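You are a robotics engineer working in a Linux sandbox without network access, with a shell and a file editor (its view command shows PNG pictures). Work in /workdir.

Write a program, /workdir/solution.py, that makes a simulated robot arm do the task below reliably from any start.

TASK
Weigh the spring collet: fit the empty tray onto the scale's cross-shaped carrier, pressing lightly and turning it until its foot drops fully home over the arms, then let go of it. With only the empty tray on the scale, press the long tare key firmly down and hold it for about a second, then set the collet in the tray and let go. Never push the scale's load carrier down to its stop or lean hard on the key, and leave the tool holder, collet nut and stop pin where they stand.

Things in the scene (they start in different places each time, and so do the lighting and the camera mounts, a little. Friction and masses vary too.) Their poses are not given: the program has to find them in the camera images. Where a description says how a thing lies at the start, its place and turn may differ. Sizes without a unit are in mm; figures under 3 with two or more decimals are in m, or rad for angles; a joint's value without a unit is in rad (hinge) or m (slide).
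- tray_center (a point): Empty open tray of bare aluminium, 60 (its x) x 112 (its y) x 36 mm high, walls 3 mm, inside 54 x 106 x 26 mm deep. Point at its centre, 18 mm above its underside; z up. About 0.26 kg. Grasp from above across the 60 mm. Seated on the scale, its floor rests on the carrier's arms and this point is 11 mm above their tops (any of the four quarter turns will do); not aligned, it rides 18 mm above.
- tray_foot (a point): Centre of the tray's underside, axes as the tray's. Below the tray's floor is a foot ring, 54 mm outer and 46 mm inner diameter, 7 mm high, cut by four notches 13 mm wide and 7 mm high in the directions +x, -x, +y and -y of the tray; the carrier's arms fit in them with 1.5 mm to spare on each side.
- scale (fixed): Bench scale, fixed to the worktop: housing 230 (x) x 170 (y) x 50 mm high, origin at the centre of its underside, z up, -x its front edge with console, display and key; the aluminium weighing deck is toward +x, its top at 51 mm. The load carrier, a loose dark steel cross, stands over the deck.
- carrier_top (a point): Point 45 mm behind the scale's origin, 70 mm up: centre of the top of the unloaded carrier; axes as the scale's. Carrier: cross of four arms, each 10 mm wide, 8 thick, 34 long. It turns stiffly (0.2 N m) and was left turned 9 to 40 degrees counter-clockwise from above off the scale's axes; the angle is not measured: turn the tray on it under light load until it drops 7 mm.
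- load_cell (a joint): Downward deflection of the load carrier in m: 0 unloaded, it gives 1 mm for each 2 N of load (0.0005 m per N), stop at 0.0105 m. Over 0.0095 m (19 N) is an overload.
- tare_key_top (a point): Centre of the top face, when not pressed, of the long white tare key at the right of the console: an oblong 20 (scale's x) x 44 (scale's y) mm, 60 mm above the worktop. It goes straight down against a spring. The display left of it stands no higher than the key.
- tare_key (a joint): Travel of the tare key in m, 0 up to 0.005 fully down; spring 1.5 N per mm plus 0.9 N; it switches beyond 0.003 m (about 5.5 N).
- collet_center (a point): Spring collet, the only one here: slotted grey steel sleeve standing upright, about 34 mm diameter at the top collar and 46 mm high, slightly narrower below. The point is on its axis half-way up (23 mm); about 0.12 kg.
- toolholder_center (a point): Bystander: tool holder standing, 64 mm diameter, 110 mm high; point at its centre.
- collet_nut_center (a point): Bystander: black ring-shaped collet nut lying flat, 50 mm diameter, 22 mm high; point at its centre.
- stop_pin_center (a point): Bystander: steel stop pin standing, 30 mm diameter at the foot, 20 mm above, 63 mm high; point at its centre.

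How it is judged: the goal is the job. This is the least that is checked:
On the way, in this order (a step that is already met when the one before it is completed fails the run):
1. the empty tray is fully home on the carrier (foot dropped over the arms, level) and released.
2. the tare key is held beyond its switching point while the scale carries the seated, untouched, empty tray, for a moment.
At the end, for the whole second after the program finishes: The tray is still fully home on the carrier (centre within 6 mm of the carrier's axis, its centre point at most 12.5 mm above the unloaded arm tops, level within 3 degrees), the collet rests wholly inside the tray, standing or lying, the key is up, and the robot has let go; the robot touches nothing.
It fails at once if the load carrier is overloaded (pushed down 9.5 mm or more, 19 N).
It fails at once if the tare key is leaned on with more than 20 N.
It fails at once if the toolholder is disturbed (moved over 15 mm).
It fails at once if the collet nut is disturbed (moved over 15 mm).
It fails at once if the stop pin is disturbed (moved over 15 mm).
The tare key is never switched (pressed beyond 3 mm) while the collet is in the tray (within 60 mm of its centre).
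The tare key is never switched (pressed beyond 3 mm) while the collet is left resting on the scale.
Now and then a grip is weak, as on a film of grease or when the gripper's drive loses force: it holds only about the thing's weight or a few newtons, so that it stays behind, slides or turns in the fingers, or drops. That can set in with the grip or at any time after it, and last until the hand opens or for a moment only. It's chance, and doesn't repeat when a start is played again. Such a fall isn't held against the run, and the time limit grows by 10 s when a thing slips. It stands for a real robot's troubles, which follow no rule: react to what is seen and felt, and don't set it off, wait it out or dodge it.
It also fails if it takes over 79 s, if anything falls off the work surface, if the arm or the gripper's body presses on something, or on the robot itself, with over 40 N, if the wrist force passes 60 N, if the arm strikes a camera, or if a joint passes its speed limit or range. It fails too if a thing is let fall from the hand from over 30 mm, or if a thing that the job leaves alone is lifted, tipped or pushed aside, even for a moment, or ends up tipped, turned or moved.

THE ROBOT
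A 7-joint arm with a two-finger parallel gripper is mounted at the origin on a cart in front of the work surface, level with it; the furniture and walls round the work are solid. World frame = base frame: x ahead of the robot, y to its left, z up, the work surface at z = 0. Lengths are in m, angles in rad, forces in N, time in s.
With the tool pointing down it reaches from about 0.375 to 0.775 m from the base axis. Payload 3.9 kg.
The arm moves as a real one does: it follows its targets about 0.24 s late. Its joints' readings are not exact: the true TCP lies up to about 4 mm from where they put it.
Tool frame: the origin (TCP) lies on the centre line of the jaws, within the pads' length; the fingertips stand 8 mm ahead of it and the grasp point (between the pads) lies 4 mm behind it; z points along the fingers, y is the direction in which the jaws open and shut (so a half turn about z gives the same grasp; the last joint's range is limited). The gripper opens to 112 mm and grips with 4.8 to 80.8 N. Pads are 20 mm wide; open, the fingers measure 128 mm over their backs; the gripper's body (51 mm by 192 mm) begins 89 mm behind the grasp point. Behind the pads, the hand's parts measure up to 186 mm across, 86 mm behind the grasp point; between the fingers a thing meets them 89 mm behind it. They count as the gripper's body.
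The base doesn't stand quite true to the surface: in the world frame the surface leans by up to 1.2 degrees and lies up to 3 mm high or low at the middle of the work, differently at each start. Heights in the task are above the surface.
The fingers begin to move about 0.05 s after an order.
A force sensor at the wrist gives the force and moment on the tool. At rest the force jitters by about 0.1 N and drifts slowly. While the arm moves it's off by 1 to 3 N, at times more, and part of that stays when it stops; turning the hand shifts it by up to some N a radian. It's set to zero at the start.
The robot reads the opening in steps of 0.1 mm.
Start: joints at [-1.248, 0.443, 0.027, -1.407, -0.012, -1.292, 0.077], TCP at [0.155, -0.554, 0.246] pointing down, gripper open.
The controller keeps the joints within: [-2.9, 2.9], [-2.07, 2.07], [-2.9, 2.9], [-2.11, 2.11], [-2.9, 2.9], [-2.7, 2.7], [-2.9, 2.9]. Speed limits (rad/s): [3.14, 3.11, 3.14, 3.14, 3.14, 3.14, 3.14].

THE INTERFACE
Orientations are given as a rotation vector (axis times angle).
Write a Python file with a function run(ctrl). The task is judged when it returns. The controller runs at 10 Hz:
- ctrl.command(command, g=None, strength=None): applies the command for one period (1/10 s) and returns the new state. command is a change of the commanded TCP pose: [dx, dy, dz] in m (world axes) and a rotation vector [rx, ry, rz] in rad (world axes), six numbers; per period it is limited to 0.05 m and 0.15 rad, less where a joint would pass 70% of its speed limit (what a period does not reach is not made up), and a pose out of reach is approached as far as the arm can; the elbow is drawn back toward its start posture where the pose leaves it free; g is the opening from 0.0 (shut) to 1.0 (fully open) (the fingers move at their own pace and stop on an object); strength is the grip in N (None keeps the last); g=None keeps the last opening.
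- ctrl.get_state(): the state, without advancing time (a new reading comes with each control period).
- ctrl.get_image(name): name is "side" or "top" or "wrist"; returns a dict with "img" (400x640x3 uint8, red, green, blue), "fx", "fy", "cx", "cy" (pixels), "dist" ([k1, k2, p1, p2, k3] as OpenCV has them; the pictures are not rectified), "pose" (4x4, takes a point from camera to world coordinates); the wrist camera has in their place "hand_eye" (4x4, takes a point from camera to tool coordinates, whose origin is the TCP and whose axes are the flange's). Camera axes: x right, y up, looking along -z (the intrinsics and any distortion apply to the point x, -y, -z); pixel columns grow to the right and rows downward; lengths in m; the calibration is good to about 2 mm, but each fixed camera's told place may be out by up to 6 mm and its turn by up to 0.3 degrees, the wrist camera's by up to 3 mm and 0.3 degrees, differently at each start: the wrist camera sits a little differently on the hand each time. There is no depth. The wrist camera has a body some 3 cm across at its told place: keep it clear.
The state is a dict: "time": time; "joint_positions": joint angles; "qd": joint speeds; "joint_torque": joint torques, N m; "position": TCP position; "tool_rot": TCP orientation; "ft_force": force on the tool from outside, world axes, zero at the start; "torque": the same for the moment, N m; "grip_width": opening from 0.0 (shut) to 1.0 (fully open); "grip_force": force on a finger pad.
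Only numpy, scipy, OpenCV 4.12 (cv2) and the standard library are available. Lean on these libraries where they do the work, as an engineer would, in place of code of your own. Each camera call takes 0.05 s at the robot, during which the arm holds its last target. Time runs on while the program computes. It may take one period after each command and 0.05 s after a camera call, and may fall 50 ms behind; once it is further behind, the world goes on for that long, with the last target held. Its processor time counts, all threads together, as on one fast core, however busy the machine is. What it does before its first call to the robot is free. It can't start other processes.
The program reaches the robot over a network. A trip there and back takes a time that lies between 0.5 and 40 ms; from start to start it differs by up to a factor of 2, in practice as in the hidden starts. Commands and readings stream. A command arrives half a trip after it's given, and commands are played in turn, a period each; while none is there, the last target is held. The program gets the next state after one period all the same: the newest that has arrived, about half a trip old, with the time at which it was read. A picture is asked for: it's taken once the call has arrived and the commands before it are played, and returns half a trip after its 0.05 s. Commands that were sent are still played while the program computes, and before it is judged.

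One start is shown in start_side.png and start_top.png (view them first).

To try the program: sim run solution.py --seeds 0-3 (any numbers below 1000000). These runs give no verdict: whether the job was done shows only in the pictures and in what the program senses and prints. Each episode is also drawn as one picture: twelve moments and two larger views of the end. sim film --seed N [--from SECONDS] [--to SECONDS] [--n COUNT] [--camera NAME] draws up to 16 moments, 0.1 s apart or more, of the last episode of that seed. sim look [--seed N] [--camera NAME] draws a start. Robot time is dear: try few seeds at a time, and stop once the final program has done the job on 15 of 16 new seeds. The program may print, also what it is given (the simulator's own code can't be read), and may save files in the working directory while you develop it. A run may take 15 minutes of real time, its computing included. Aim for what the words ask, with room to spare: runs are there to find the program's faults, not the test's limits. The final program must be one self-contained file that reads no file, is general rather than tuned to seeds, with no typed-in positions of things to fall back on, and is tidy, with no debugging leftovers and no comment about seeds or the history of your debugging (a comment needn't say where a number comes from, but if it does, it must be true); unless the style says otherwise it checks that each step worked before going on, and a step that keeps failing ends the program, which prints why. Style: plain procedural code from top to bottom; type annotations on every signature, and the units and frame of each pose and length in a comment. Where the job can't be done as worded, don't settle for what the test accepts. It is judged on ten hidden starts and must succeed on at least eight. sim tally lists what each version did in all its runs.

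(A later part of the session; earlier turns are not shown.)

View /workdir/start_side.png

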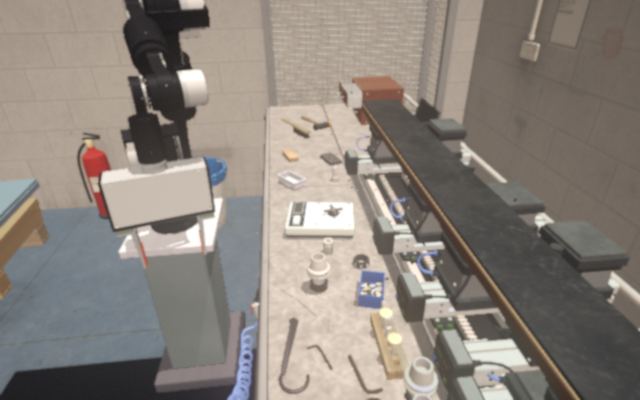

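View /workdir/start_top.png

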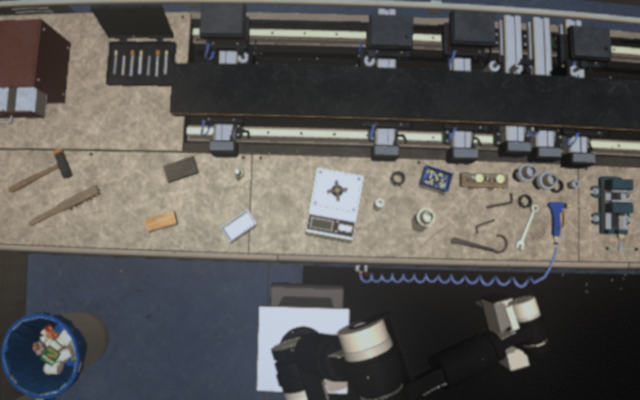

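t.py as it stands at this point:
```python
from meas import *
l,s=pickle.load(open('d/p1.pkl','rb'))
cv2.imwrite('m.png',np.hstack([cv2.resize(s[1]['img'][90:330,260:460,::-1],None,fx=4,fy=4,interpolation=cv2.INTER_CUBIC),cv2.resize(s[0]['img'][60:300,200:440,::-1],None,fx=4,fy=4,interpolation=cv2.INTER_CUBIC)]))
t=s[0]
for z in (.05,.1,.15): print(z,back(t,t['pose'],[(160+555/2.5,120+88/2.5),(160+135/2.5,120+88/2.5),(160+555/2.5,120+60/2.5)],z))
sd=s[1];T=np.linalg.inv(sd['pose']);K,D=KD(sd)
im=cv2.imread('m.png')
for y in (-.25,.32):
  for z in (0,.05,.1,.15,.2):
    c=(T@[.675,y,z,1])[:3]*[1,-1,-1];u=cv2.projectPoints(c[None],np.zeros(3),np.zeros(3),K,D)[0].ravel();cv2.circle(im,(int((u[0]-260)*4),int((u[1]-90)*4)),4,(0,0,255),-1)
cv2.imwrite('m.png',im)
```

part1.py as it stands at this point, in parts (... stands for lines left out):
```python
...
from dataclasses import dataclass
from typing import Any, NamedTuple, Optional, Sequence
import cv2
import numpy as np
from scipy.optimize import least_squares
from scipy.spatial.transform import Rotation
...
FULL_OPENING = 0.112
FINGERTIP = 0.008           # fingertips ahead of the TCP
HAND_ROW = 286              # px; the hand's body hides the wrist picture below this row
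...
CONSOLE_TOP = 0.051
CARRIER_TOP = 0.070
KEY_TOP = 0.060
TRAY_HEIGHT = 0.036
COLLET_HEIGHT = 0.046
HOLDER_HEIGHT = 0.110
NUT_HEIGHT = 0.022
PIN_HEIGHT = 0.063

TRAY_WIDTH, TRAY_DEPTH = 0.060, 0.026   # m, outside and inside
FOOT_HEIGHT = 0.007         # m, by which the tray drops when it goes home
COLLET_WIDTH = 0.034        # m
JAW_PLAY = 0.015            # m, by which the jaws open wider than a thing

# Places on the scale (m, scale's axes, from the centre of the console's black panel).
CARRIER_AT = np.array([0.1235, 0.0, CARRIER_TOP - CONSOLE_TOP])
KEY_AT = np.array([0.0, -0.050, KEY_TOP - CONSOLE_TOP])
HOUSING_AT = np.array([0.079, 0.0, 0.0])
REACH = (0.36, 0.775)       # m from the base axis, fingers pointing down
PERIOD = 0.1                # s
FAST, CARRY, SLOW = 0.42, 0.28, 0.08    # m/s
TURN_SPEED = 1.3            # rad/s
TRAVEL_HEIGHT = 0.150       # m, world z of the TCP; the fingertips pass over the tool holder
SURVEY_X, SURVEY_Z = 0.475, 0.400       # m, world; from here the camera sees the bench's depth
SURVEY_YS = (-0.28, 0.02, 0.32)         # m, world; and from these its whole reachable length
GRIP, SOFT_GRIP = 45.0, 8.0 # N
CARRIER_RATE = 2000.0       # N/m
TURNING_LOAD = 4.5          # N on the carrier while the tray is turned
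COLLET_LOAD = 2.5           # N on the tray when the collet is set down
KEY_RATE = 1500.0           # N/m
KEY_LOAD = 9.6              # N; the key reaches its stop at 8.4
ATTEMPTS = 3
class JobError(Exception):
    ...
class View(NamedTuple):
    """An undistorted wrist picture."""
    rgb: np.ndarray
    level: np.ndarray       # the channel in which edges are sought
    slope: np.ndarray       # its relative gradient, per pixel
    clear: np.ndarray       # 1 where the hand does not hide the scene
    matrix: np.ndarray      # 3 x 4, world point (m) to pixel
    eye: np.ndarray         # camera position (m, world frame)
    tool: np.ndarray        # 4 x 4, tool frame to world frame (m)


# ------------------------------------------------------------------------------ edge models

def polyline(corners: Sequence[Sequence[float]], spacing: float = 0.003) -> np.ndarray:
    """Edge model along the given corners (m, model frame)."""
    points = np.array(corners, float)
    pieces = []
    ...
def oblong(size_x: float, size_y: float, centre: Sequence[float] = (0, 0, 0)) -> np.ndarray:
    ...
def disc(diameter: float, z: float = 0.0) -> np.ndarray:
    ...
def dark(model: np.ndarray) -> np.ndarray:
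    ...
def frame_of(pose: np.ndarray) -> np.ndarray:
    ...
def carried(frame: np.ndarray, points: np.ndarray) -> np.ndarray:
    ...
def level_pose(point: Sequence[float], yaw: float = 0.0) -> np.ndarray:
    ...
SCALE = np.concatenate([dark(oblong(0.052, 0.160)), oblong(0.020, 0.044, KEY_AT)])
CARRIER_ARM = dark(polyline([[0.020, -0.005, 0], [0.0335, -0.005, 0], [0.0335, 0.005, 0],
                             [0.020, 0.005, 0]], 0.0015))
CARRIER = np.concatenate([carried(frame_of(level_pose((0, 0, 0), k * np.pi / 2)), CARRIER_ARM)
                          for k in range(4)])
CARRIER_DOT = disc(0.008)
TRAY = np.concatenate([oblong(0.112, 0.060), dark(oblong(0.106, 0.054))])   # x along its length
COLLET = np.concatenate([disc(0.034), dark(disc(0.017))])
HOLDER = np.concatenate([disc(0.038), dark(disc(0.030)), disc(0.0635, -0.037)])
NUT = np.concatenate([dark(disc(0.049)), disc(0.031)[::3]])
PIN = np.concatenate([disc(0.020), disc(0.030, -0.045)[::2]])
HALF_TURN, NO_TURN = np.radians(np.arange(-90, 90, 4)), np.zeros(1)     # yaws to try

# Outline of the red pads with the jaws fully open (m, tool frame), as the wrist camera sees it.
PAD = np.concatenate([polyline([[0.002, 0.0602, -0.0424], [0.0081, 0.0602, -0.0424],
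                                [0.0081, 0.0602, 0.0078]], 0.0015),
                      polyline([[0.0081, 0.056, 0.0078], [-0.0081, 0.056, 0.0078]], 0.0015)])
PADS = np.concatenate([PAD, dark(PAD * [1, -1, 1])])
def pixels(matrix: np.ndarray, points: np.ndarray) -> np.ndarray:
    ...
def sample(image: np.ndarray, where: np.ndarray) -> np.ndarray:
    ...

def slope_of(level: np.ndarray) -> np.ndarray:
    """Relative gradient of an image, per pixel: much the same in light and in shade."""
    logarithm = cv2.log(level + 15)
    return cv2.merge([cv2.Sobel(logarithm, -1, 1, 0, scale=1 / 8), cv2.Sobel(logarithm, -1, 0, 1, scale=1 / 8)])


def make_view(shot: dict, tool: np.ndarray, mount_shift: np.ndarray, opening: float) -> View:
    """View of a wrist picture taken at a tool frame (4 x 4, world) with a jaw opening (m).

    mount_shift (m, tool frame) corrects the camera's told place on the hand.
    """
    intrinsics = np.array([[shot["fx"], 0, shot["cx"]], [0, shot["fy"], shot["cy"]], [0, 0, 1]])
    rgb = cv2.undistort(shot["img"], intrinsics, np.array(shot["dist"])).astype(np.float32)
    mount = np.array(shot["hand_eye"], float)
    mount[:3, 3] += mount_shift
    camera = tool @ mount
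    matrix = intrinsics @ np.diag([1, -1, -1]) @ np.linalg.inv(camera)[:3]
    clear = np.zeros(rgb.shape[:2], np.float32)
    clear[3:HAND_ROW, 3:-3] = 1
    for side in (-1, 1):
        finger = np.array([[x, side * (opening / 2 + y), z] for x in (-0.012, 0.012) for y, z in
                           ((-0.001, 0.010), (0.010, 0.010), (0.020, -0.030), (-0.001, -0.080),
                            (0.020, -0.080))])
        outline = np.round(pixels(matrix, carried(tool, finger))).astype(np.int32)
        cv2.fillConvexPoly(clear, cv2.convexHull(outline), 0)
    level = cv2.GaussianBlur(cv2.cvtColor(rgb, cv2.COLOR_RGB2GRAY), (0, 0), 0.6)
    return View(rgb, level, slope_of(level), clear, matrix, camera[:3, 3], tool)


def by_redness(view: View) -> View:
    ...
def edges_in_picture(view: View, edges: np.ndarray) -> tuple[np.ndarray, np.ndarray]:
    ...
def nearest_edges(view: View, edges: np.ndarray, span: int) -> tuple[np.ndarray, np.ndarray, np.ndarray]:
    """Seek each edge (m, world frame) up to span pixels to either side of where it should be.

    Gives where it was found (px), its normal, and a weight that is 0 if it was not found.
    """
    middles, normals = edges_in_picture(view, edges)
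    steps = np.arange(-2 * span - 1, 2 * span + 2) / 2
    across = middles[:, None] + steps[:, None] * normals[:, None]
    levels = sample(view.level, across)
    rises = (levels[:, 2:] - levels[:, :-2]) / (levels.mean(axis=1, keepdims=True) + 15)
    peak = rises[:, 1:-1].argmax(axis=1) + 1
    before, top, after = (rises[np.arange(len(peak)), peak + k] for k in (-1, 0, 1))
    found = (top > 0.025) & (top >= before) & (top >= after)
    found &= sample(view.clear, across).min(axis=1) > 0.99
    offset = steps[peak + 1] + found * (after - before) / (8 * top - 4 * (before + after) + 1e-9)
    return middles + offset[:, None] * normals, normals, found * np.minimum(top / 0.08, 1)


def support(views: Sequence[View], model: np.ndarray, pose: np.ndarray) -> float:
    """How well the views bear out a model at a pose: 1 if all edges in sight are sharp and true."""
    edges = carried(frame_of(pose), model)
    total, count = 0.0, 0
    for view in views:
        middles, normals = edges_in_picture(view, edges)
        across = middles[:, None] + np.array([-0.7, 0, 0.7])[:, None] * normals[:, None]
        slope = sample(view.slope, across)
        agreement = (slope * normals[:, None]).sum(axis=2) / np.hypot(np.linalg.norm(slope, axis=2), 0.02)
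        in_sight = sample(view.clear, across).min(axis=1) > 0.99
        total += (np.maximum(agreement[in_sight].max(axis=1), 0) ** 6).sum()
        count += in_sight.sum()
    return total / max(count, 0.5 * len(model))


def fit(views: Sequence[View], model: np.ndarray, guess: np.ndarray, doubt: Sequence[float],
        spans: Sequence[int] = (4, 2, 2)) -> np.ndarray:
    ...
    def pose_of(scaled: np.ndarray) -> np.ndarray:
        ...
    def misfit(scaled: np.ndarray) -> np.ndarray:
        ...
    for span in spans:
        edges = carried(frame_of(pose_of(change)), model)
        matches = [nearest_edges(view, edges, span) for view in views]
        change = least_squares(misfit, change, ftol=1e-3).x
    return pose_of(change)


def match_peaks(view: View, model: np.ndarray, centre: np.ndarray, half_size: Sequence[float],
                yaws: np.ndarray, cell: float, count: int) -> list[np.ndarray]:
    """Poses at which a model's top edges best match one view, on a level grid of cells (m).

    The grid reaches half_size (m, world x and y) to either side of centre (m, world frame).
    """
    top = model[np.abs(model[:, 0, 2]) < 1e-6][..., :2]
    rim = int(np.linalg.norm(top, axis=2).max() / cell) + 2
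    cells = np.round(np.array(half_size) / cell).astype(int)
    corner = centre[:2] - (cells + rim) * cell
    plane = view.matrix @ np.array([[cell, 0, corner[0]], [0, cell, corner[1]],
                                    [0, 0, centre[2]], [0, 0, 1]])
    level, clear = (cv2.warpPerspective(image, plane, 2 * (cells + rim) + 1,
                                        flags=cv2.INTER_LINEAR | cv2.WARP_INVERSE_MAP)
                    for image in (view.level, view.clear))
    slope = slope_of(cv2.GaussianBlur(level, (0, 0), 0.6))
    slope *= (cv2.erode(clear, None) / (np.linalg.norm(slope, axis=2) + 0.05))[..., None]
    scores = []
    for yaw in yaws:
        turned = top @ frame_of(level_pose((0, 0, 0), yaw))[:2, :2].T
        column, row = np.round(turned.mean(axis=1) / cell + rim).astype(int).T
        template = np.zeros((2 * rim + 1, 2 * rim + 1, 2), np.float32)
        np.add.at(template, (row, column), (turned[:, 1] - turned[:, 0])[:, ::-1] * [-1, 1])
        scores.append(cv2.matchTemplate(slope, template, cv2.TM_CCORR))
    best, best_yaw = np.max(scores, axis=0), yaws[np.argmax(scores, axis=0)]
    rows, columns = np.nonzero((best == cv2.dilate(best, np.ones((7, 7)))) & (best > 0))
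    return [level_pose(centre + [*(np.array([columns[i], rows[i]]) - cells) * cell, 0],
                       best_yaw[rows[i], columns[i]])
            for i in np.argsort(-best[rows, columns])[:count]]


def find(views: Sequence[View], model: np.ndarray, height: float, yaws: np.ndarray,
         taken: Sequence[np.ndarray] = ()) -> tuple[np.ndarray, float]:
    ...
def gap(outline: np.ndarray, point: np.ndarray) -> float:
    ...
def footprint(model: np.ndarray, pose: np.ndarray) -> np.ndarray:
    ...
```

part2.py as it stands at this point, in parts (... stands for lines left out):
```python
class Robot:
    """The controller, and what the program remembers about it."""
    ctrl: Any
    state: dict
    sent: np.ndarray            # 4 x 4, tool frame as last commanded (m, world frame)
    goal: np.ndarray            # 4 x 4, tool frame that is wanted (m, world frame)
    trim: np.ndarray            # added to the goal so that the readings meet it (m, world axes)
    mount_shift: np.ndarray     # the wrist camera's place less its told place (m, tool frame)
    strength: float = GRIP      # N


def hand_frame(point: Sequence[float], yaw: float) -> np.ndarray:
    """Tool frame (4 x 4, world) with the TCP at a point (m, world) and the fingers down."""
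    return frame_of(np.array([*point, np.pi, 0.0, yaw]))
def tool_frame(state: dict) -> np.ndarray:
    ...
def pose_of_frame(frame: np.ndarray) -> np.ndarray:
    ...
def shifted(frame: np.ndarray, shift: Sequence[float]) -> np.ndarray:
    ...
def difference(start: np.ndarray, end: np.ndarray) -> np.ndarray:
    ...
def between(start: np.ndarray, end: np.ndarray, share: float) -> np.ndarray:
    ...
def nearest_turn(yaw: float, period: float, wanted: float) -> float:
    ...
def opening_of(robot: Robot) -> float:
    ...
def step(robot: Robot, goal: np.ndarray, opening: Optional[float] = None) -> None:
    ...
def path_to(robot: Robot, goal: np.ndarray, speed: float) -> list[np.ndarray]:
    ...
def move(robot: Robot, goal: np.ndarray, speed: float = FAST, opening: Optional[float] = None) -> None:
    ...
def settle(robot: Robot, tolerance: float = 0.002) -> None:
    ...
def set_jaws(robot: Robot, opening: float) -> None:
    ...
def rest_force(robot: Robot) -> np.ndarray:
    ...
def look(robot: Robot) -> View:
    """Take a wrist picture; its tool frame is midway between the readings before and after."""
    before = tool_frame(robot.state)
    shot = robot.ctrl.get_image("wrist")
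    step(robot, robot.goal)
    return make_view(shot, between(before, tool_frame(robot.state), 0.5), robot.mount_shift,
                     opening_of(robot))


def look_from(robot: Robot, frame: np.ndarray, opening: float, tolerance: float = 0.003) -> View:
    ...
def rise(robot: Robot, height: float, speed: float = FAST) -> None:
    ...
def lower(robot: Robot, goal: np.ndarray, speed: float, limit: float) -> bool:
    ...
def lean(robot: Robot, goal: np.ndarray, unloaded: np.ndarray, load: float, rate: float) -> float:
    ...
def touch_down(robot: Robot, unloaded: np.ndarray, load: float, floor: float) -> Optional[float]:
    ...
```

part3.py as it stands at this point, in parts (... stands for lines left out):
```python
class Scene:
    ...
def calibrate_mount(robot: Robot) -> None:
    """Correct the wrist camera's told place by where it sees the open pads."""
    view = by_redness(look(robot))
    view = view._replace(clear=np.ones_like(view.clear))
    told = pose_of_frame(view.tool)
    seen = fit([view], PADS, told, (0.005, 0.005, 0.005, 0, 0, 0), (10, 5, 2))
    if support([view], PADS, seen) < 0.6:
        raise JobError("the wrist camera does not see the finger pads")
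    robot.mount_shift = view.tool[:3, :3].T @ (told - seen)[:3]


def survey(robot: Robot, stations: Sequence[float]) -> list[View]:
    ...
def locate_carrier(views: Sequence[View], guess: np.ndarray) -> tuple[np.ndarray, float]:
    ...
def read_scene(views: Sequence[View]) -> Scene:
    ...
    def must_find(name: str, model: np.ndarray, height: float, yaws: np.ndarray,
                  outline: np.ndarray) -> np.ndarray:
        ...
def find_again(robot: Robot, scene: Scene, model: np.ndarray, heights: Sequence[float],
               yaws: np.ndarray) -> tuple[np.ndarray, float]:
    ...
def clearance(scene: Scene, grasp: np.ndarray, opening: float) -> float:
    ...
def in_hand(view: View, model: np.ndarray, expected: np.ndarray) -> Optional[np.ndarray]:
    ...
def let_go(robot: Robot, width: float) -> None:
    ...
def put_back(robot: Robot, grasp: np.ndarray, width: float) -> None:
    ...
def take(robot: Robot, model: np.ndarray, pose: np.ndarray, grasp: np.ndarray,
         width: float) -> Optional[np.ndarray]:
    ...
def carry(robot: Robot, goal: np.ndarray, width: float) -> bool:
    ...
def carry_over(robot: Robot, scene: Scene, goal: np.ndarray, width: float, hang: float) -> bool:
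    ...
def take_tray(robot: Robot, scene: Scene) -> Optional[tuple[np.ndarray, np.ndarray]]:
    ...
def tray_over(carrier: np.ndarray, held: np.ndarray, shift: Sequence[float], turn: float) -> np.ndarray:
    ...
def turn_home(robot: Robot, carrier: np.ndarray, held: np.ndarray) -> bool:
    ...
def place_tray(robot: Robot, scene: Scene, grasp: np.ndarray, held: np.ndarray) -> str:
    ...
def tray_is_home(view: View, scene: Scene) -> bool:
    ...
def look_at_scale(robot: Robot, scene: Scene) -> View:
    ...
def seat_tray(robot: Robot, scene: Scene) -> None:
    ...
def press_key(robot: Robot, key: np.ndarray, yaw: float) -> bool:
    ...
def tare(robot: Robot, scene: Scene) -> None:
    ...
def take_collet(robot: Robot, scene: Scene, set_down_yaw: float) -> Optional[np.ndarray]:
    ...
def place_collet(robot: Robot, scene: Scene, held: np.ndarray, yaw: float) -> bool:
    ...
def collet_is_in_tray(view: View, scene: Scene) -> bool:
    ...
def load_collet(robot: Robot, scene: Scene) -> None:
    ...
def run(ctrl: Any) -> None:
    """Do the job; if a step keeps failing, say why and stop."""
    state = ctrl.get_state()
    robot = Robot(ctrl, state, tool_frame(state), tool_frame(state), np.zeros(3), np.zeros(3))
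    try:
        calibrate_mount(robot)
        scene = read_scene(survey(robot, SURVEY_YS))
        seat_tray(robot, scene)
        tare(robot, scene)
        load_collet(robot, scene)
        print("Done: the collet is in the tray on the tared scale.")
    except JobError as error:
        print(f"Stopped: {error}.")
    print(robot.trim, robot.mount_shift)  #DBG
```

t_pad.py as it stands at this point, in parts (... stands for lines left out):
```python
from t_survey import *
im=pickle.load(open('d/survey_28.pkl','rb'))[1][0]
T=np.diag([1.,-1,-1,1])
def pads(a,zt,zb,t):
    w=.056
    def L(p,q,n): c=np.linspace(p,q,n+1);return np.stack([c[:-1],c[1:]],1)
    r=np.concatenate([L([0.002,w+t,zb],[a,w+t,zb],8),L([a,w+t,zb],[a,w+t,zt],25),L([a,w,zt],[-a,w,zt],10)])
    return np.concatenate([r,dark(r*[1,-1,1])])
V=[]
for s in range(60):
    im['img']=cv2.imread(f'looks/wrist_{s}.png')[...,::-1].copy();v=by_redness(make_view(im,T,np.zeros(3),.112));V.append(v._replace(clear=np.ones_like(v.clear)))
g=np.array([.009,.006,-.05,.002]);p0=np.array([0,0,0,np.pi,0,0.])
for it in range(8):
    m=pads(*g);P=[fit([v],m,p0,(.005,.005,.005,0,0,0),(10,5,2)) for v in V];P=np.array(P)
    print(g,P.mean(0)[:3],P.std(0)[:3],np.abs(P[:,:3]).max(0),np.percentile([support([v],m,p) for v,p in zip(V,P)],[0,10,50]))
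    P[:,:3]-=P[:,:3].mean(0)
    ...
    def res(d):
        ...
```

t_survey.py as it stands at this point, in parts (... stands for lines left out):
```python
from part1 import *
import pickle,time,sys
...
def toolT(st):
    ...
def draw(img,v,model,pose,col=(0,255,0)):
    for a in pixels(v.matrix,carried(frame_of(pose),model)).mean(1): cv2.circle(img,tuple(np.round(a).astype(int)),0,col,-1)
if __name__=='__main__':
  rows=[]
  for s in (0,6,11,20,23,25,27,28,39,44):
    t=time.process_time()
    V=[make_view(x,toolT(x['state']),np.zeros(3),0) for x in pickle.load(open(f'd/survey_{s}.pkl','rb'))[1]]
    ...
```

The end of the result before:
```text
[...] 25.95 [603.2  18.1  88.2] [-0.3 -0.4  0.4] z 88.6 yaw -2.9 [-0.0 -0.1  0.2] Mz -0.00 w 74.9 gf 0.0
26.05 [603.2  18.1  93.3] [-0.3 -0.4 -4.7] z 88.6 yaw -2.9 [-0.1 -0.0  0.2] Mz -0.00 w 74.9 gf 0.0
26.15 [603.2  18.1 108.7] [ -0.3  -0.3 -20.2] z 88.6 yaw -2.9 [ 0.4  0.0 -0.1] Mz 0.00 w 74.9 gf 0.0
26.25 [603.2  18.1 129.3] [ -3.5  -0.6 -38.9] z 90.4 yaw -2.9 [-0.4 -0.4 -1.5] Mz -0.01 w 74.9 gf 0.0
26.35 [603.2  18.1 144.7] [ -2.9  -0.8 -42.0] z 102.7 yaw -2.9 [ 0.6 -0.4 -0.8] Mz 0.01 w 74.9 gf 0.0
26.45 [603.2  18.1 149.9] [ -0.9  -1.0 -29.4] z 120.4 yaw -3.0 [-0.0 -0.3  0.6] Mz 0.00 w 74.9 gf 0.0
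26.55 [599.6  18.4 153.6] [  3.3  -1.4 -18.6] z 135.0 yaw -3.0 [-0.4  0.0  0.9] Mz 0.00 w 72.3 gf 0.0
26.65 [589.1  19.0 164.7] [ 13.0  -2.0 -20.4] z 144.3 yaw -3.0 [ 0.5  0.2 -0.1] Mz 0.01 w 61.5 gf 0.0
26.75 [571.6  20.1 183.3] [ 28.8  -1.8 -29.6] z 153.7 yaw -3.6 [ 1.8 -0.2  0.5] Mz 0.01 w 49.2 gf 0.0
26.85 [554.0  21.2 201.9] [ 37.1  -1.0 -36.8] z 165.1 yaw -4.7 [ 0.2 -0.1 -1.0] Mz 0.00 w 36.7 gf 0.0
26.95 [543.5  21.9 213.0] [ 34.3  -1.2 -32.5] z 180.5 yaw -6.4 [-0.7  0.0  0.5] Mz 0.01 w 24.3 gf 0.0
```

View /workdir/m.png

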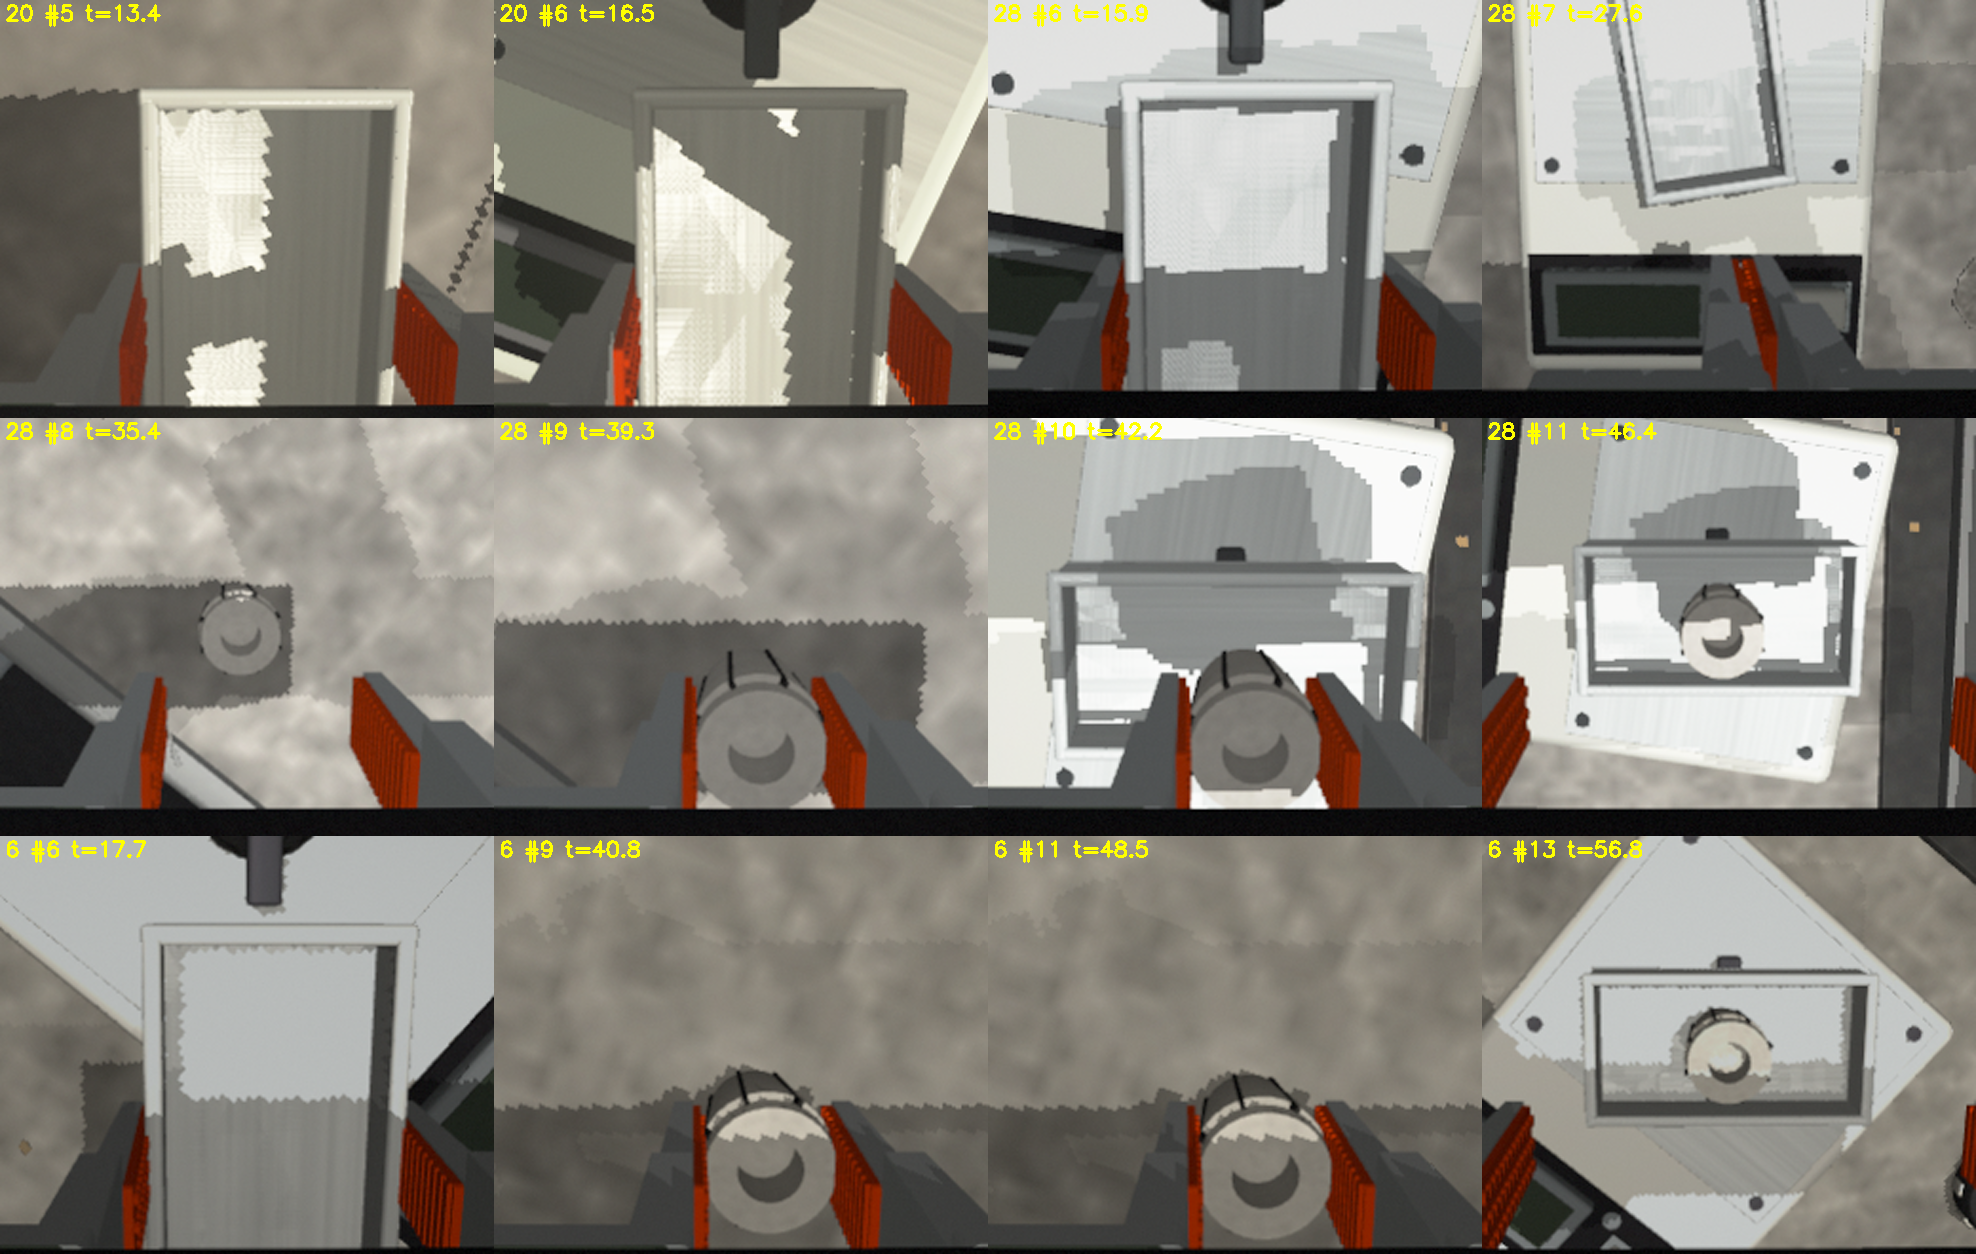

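```bash
cd /workdir; python3 - <<'E'
s=open('part1.py').read()
s=s.replace('''    tool: np.ndarray        # 4 x 4, tool frame to world frame (m)
''','''    tool: np.ndarray        # 4 x 4, tool frame to world frame (m)
    reversed_worth: float = 0.0     # how much an edge counts if its bright side is the wrong one
''')
s=s.replace('''    rises = (levels[:, 2:] - levels[:, :-2]) / (levels.mean(axis=1, keepdims=True) + 15)
''','''    rises = (levels[:, 2:] - levels[:, :-2]) / (levels.mean(axis=1, keepdims=True) + 15)
    rises = np.maximum(rises, -view.reversed_worth ** 3 * rises)
''')
s=s.replace('''        total += (np.maximum(agreement[in_sight].max(axis=1), 0) ** 6).sum()
''','''        worth = agreement ** 6 * np.where(agreement > 0, 1, view.reversed_worth)
        total += worth[in_sight].max(axis=1).sum()
''')
s=s.replace('COLLET_WIDTH = 0.034        # m','COLLET_WIDTH = 0.031        # m, across its top face')
s=s.replace('[disc(0.034), dark(disc(0.017))]','[disc(COLLET_WIDTH), dark(disc(0.016))]')
s=s.replace('def match_peaks(','''def refit(view: View, model: np.ndarray, guesses: Sequence[np.ndarray],
          doubt: Sequence[float]) -> tuple[np.ndarray, float]:
    """Best pose, and its support, of a model seen from close by near one of the guessed poses.

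    Shadows and a bright background can turn edges round, so in the end these count too. The
    first guess is preferred. doubt (m, rad) is the uncertainty of each guess.
    """
    lenient = [view._replace(reversed_worth=0.8)]
    starts = [guesses[0]] + [fit([view], model, guess, doubt, (8, 5, 3)) for guess in guesses]
    poses = [fit(lenient, model, start, doubt, (2, 2)) for start in starts]
    qualities = [support(lenient, model, pose) for pose in poses]
    best = 0 if qualities[0] > max(qualities) - 0.03 else int(np.argmax(qualities))
    return poses[best], qualities[best]


def match_peaks(''')
s=s.replace('''def make_view(shot: dict, tool: np.ndarray, mount_shift: np.ndarray,''','''def make_view(shot: dict, tool: np.ndarray, mount_fix: np.ndarray,''')
s=s.replace('''    mount_shift (m, tool frame) corrects the camera's told place on the hand.''','''    mount_fix (4 x 4, m, tool frame) corrects the camera's told place on the hand.''')
s=s.replace('''    mount = np.array(shot["hand_eye"], float)
    mount[:3, 3] += mount_shift
    camera = tool @ mount
''','''    camera = tool @ mount_fix @ shot["hand_eye"]
''')
open('part1.py','w').write(s)
s=open('part2.py').read()
s=s.replace("mount_shift: np.ndarray     # the wrist camera's place less its told place (m, tool frame)","mount_fix: np.ndarray       # 4 x 4, from the camera's told place to its true one (m, tool frame)").replace('robot.mount_shift','robot.mount_fix')
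open('part2.py','w').write(s)
s=open('part3.py').read()
s=s.replace("(0.005, 0.005, 0.005, 0, 0, 0), (10, 5, 2))","(0.005, 0.005, 0.005, 0, 0, 0.01), (10, 5, 2))")
s=s.replace("robot.mount_shift = view.tool[:3, :3].T @ (told - seen)[:3]","robot.mount_fix = np.linalg.inv(frame_of(seen)) @ view.tool")
s=s.replace("np.zeros(3), np.zeros(3))","np.zeros(3), np.eye(4))").replace("robot.mount_shift)","pose_of_frame(robot.mount_fix))")
open('part3.py','w').write(s)
E
sed -i 's/np.zeros(3),0) for x/np.eye(4),0) for x/' t_survey.py
cat > off.py <<'E'
exec(open('part1.py').read()+open('part2.py').read()+open('part3.py').read())
import pickle,time
np.set_printoptions(precision=4,suppress=True,linewidth=170)
FL=np.diag([1.,-1,-1,1])
def draw(img,v,model,pose,col=(0,255,0),k=1,o=(0,0)):
    for a in pixels(v.matrix,carried(frame_of(pose),model)).mean(1): cv2.circle(img,tuple(np.round((a-o+.5)*k-.5).astype(int)),1 if k>1 else 0,col,-1)
def crop(v,model,pose,box=(220,90,480,310),k=1.9,txt=''):
    x=cv2.resize(v.rgb[box[1]:box[3],box[0]:box[2],::-1].astype(np.uint8),None,fx=k,fy=k,interpolation=cv2.INTER_CUBIC)
    if model is not None: draw(x,v,model,pose,k=k,o=np.array(box[:2]))
    cv2.putText(x,txt,(5,20),0,.6,(0,255,255),2);return x
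def sheet(o,n,f='m.png'):
    o=o+[0*o[0]]*(-len(o)%n);cv2.imwrite(f,np.vstack([np.hstack(o[i:i+n]) for i in range(0,len(o),n)]))
def load(f):
    l,s=pickle.load(open(f,'rb'))
    mk=lambda x,fix:make_view(x,between(tool_frame(x['state']),tool_frame(x['after']),.5),fix,x['state']['grip_width']*.112)
    v=by_redness(mk(s[0],np.eye(4)));v=v._replace(clear=np.ones_like(v.clear))
    p=fit([v],PADS,pose_of_frame(v.tool),(.005,.005,.005,0,0,.01),(10,5,2));fix=np.linalg.inv(frame_of(p))@v.tool
    return l,[mk(x,fix) for x in s],fix
E
cat > t.py <<'E'
exec(open('off.py').read())
im=pickle.load(open('d/survey_28.pkl','rb'))[1][0];P=[]
for s in range(60):
    im['img']=cv2.imread(f'looks/wrist_{s}.png')[...,::-1].copy();v=by_redness(make_view(im,FL,np.eye(4),.112));v=v._replace(clear=np.ones_like(v.clear))
    P.append(fit([v],PADS,pose_of_frame(FL),(.005,.005,.005,0,0,.01),(10,5,2)))
P=np.array(P);print(P.mean(0),P.std(0),np.abs(P).max(0))
o=[]
for f,idx,z in (('e1',(7,8,9),.009),('run_20',(5,6,8,9),.0134),('run_28',(5,6),.0132),('run_6',(5,6),.0139)):
    l,V,fix=load(f'd/{f}.pkl');print(f,pose_of_frame(fix))
    for i in idx:
        v=V[i];g=pose_of_frame(v.tool@FL@frame_of(level_pose((0,0,z))))
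        for d in (.1,0):
            p,q=refit(v,TRAY,[g],(.01,.01,.01,0,d,.01));print('  ',i,z,pose_of_frame(FL@np.linalg.inv(v.tool)@frame_of(p)),round(q,2))
        o.append(crop(v,TRAY,p,(270,120,450,300),2.7,f'{f} {i}'))
sheet(o,4);o=[]
for f,idx in (('run_28',(9,10)),('run_6',(9,11,12))):
    l,V,fix=load(f'd/{f}.pkl')
    for i in idx:
        v=V[i];g=pose_of_frame(v.tool@FL@frame_of(level_pose((0,0,.015))))
        p,q=refit(v,COLLET,[g],(.003,.003,.01,0,0,0));print('  ',f,i,pose_of_frame(FL@np.linalg.inv(v.tool)@frame_of(p)),round(q,2));o.append(crop(v,COLLET,p,(300,190,420,310),4))
for f,i,g in (('run_28',8,(.401,-.2472,.0435)),('run_6',8,(.456,.3432,.05)),('run_6',10,(.4567,.345,.05)),('run_28',11,(.602,.0185,.121)),('run_6',13,(.561,-.1435,.118))):
    l,V,fix=load(f'd/{f}.pkl');v=V[i];p,q=refit(v,COLLET,[level_pose(g)],(.01,.01,.01,0,0,0));print(f,i,p,q);o.append(crop(v,COLLET,p,(290,145,410,265),4))
sheet(o,4,'m0.png')
E
python3 t.py; python3 t_survey.py | grep -o 'collet.*pin'
```

View /workdir/m.png

View /workdir/m0.png

```text
[-0.0002  0.0006  0.0012  3.1416  0.      0.0121] [0.0014 0.0011 0.0014 0.     0.     0.0027] [0.0028 0.0032 0.0034 3.1416 0.     0.0183]
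e1 [0.0014 0.0025 0.0016 0.     0.     0.0147]
   7 0.009 [ 0.0018 -0.0002  0.0021 -0.     -0.0443 -0.0065] 0.85
   7 0.009 [ 0.0017 -0.0001  0.0035 -0.      0.     -0.0084] 0.83
   8 0.009 [ 0.0015  0.0002  0.0053  0.      0.0507 -0.017 ] 0.67
   8 0.009 [ 0.0015  0.0002  0.0034  0.     -0.     -0.0166] 0.67
   9 0.009 [ 0.0014  0.      0.0035 -0.0003  0.0089 -0.0134] 0.68
   9 0.009 [ 0.0015  0.      0.0032 -0.0003  0.     -0.013 ] 0.68
run_20 [0.0002 0.0004 0.0023 0.     0.     0.0164]
   5 0.0134 [ 0.0004 -0.0005  0.0105 -0.     -0.0182 -0.0065] 0.68
   5 0.0134 [ 0.0004 -0.0005  0.011  -0.     -0.     -0.0066] 0.67
   6 0.0134 [ 0.0006 -0.0006  0.0099  0.     -0.0103  0.0013] 0.48
   6 0.0134 [ 0.0005 -0.0005  0.0101  0.     -0.      0.0003] 0.48
   8 0.0134 [ 0.0004 -0.0004  0.0086 -0.     -0.038  -0.0107] 0.67
   8 0.0134 [ 0.0004 -0.0004  0.0099 -0.     -0.     -0.0109] 0.67
   9 0.0134 [ 0.0004 -0.0007  0.0103  0.     -0.0235  0.0016] 0.45
   9 0.0134 [ 0.0001 -0.0008  0.0085 -0.     -0.     -0.0021] 0.5
run_28 [-0.0013  0.0016  0.0001  0.      0.      0.0117]
   5 0.0132 [ 0.0009 -0.0003  0.0105 -0.     -0.0408 -0.0058] 0.76
   5 0.0132 [ 0.0008 -0.0004  0.0119 -0.      0.     -0.0059] 0.76
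   6 0.0132 [-0.0001 -0.0003  0.0094  0.     -0.0241 -0.0008] 0.72
   6 0.0132 [ 0.0001 -0.0002  0.0102  0.0001  0.     -0.0028] 0.72
run_6 [ 0.0005 -0.0005  0.0033  0.      0.      0.0149]
   5 0.0139 [ 0.0004 -0.0004  0.0118 -0.     -0.0145 -0.0015] 0.7
   5 0.0139 [ 0.0004 -0.0004  0.0124 -0.      0.     -0.0002] 0.71
   6 0.0139 [ 0.0004 -0.0004  0.0067 -0.     -0.0239 -0.0076] 0.69
   6 0.0139 [ 0.0004 -0.0002  0.0082 -0.      0.     -0.0088] 0.65
   run_28 9 [0.0004 0.0003 0.0169 0.     0.     0.    ] 0.32
   run_28 10 [ 0.0004  0.0003  0.0169 -0.      0.     -0.    ] 0.35
   run_6 9 [ 0.0003 -0.0003  0.0133  0.      0.      0.    ] 0.79
   run_6 11 [-0.0004 -0.0003  0.015  -0.      0.      0.    ] 0.68
   run_6 12 [-0.0005 -0.0002  0.0147 -0.      0.     -0.    ] 0.65
run_28 8 [ 0.4012 -0.2479  0.0463  0.      0.      0.    ] 0.7048654515811267
run_6 8 [0.4555 0.3417 0.0479 0.     0.     0.    ] 0.8576837395239061
run_6 10 [0.4566 0.344  0.0482 0.     0.     0.    ] 0.844580458911057
run_28 11 [0.6021 0.0179 0.1194 0.     0.     0.    ] 0.6798315236592073
run_6 13 [ 0.5611 -0.1432  0.1159  0.      0.      0.    ] 0.6914664059312979
collet [ 0.4794 -0.2012  0.044 ] 0.0 s=0.81 pin
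collet [0.4552 0.3416 0.0562] 0.0 s=0.83 pin
collet [0.4134 0.3786 0.0411] 0.0 s=0.91 pin
collet [0.472  0.3369 0.0459] 0.0 s=0.83 pin
collet [ 0.3661 -0.3077  0.0464] 0.0 s=0.89 pin
collet [0.4455 0.2607 0.0488] 0.0 s=0.91 pin
collet [0.5614 0.2101 0.0521] 0.0 s=0.82 pin
collet [ 0.4023 -0.2455  0.0433] 0.0 s=0.76 pin
collet [0.4911 0.4011 0.0577] 0.0 s=0.85 pin
collet [ 0.5131 -0.2988  0.0475] 0.0 s=0.89 pin
```

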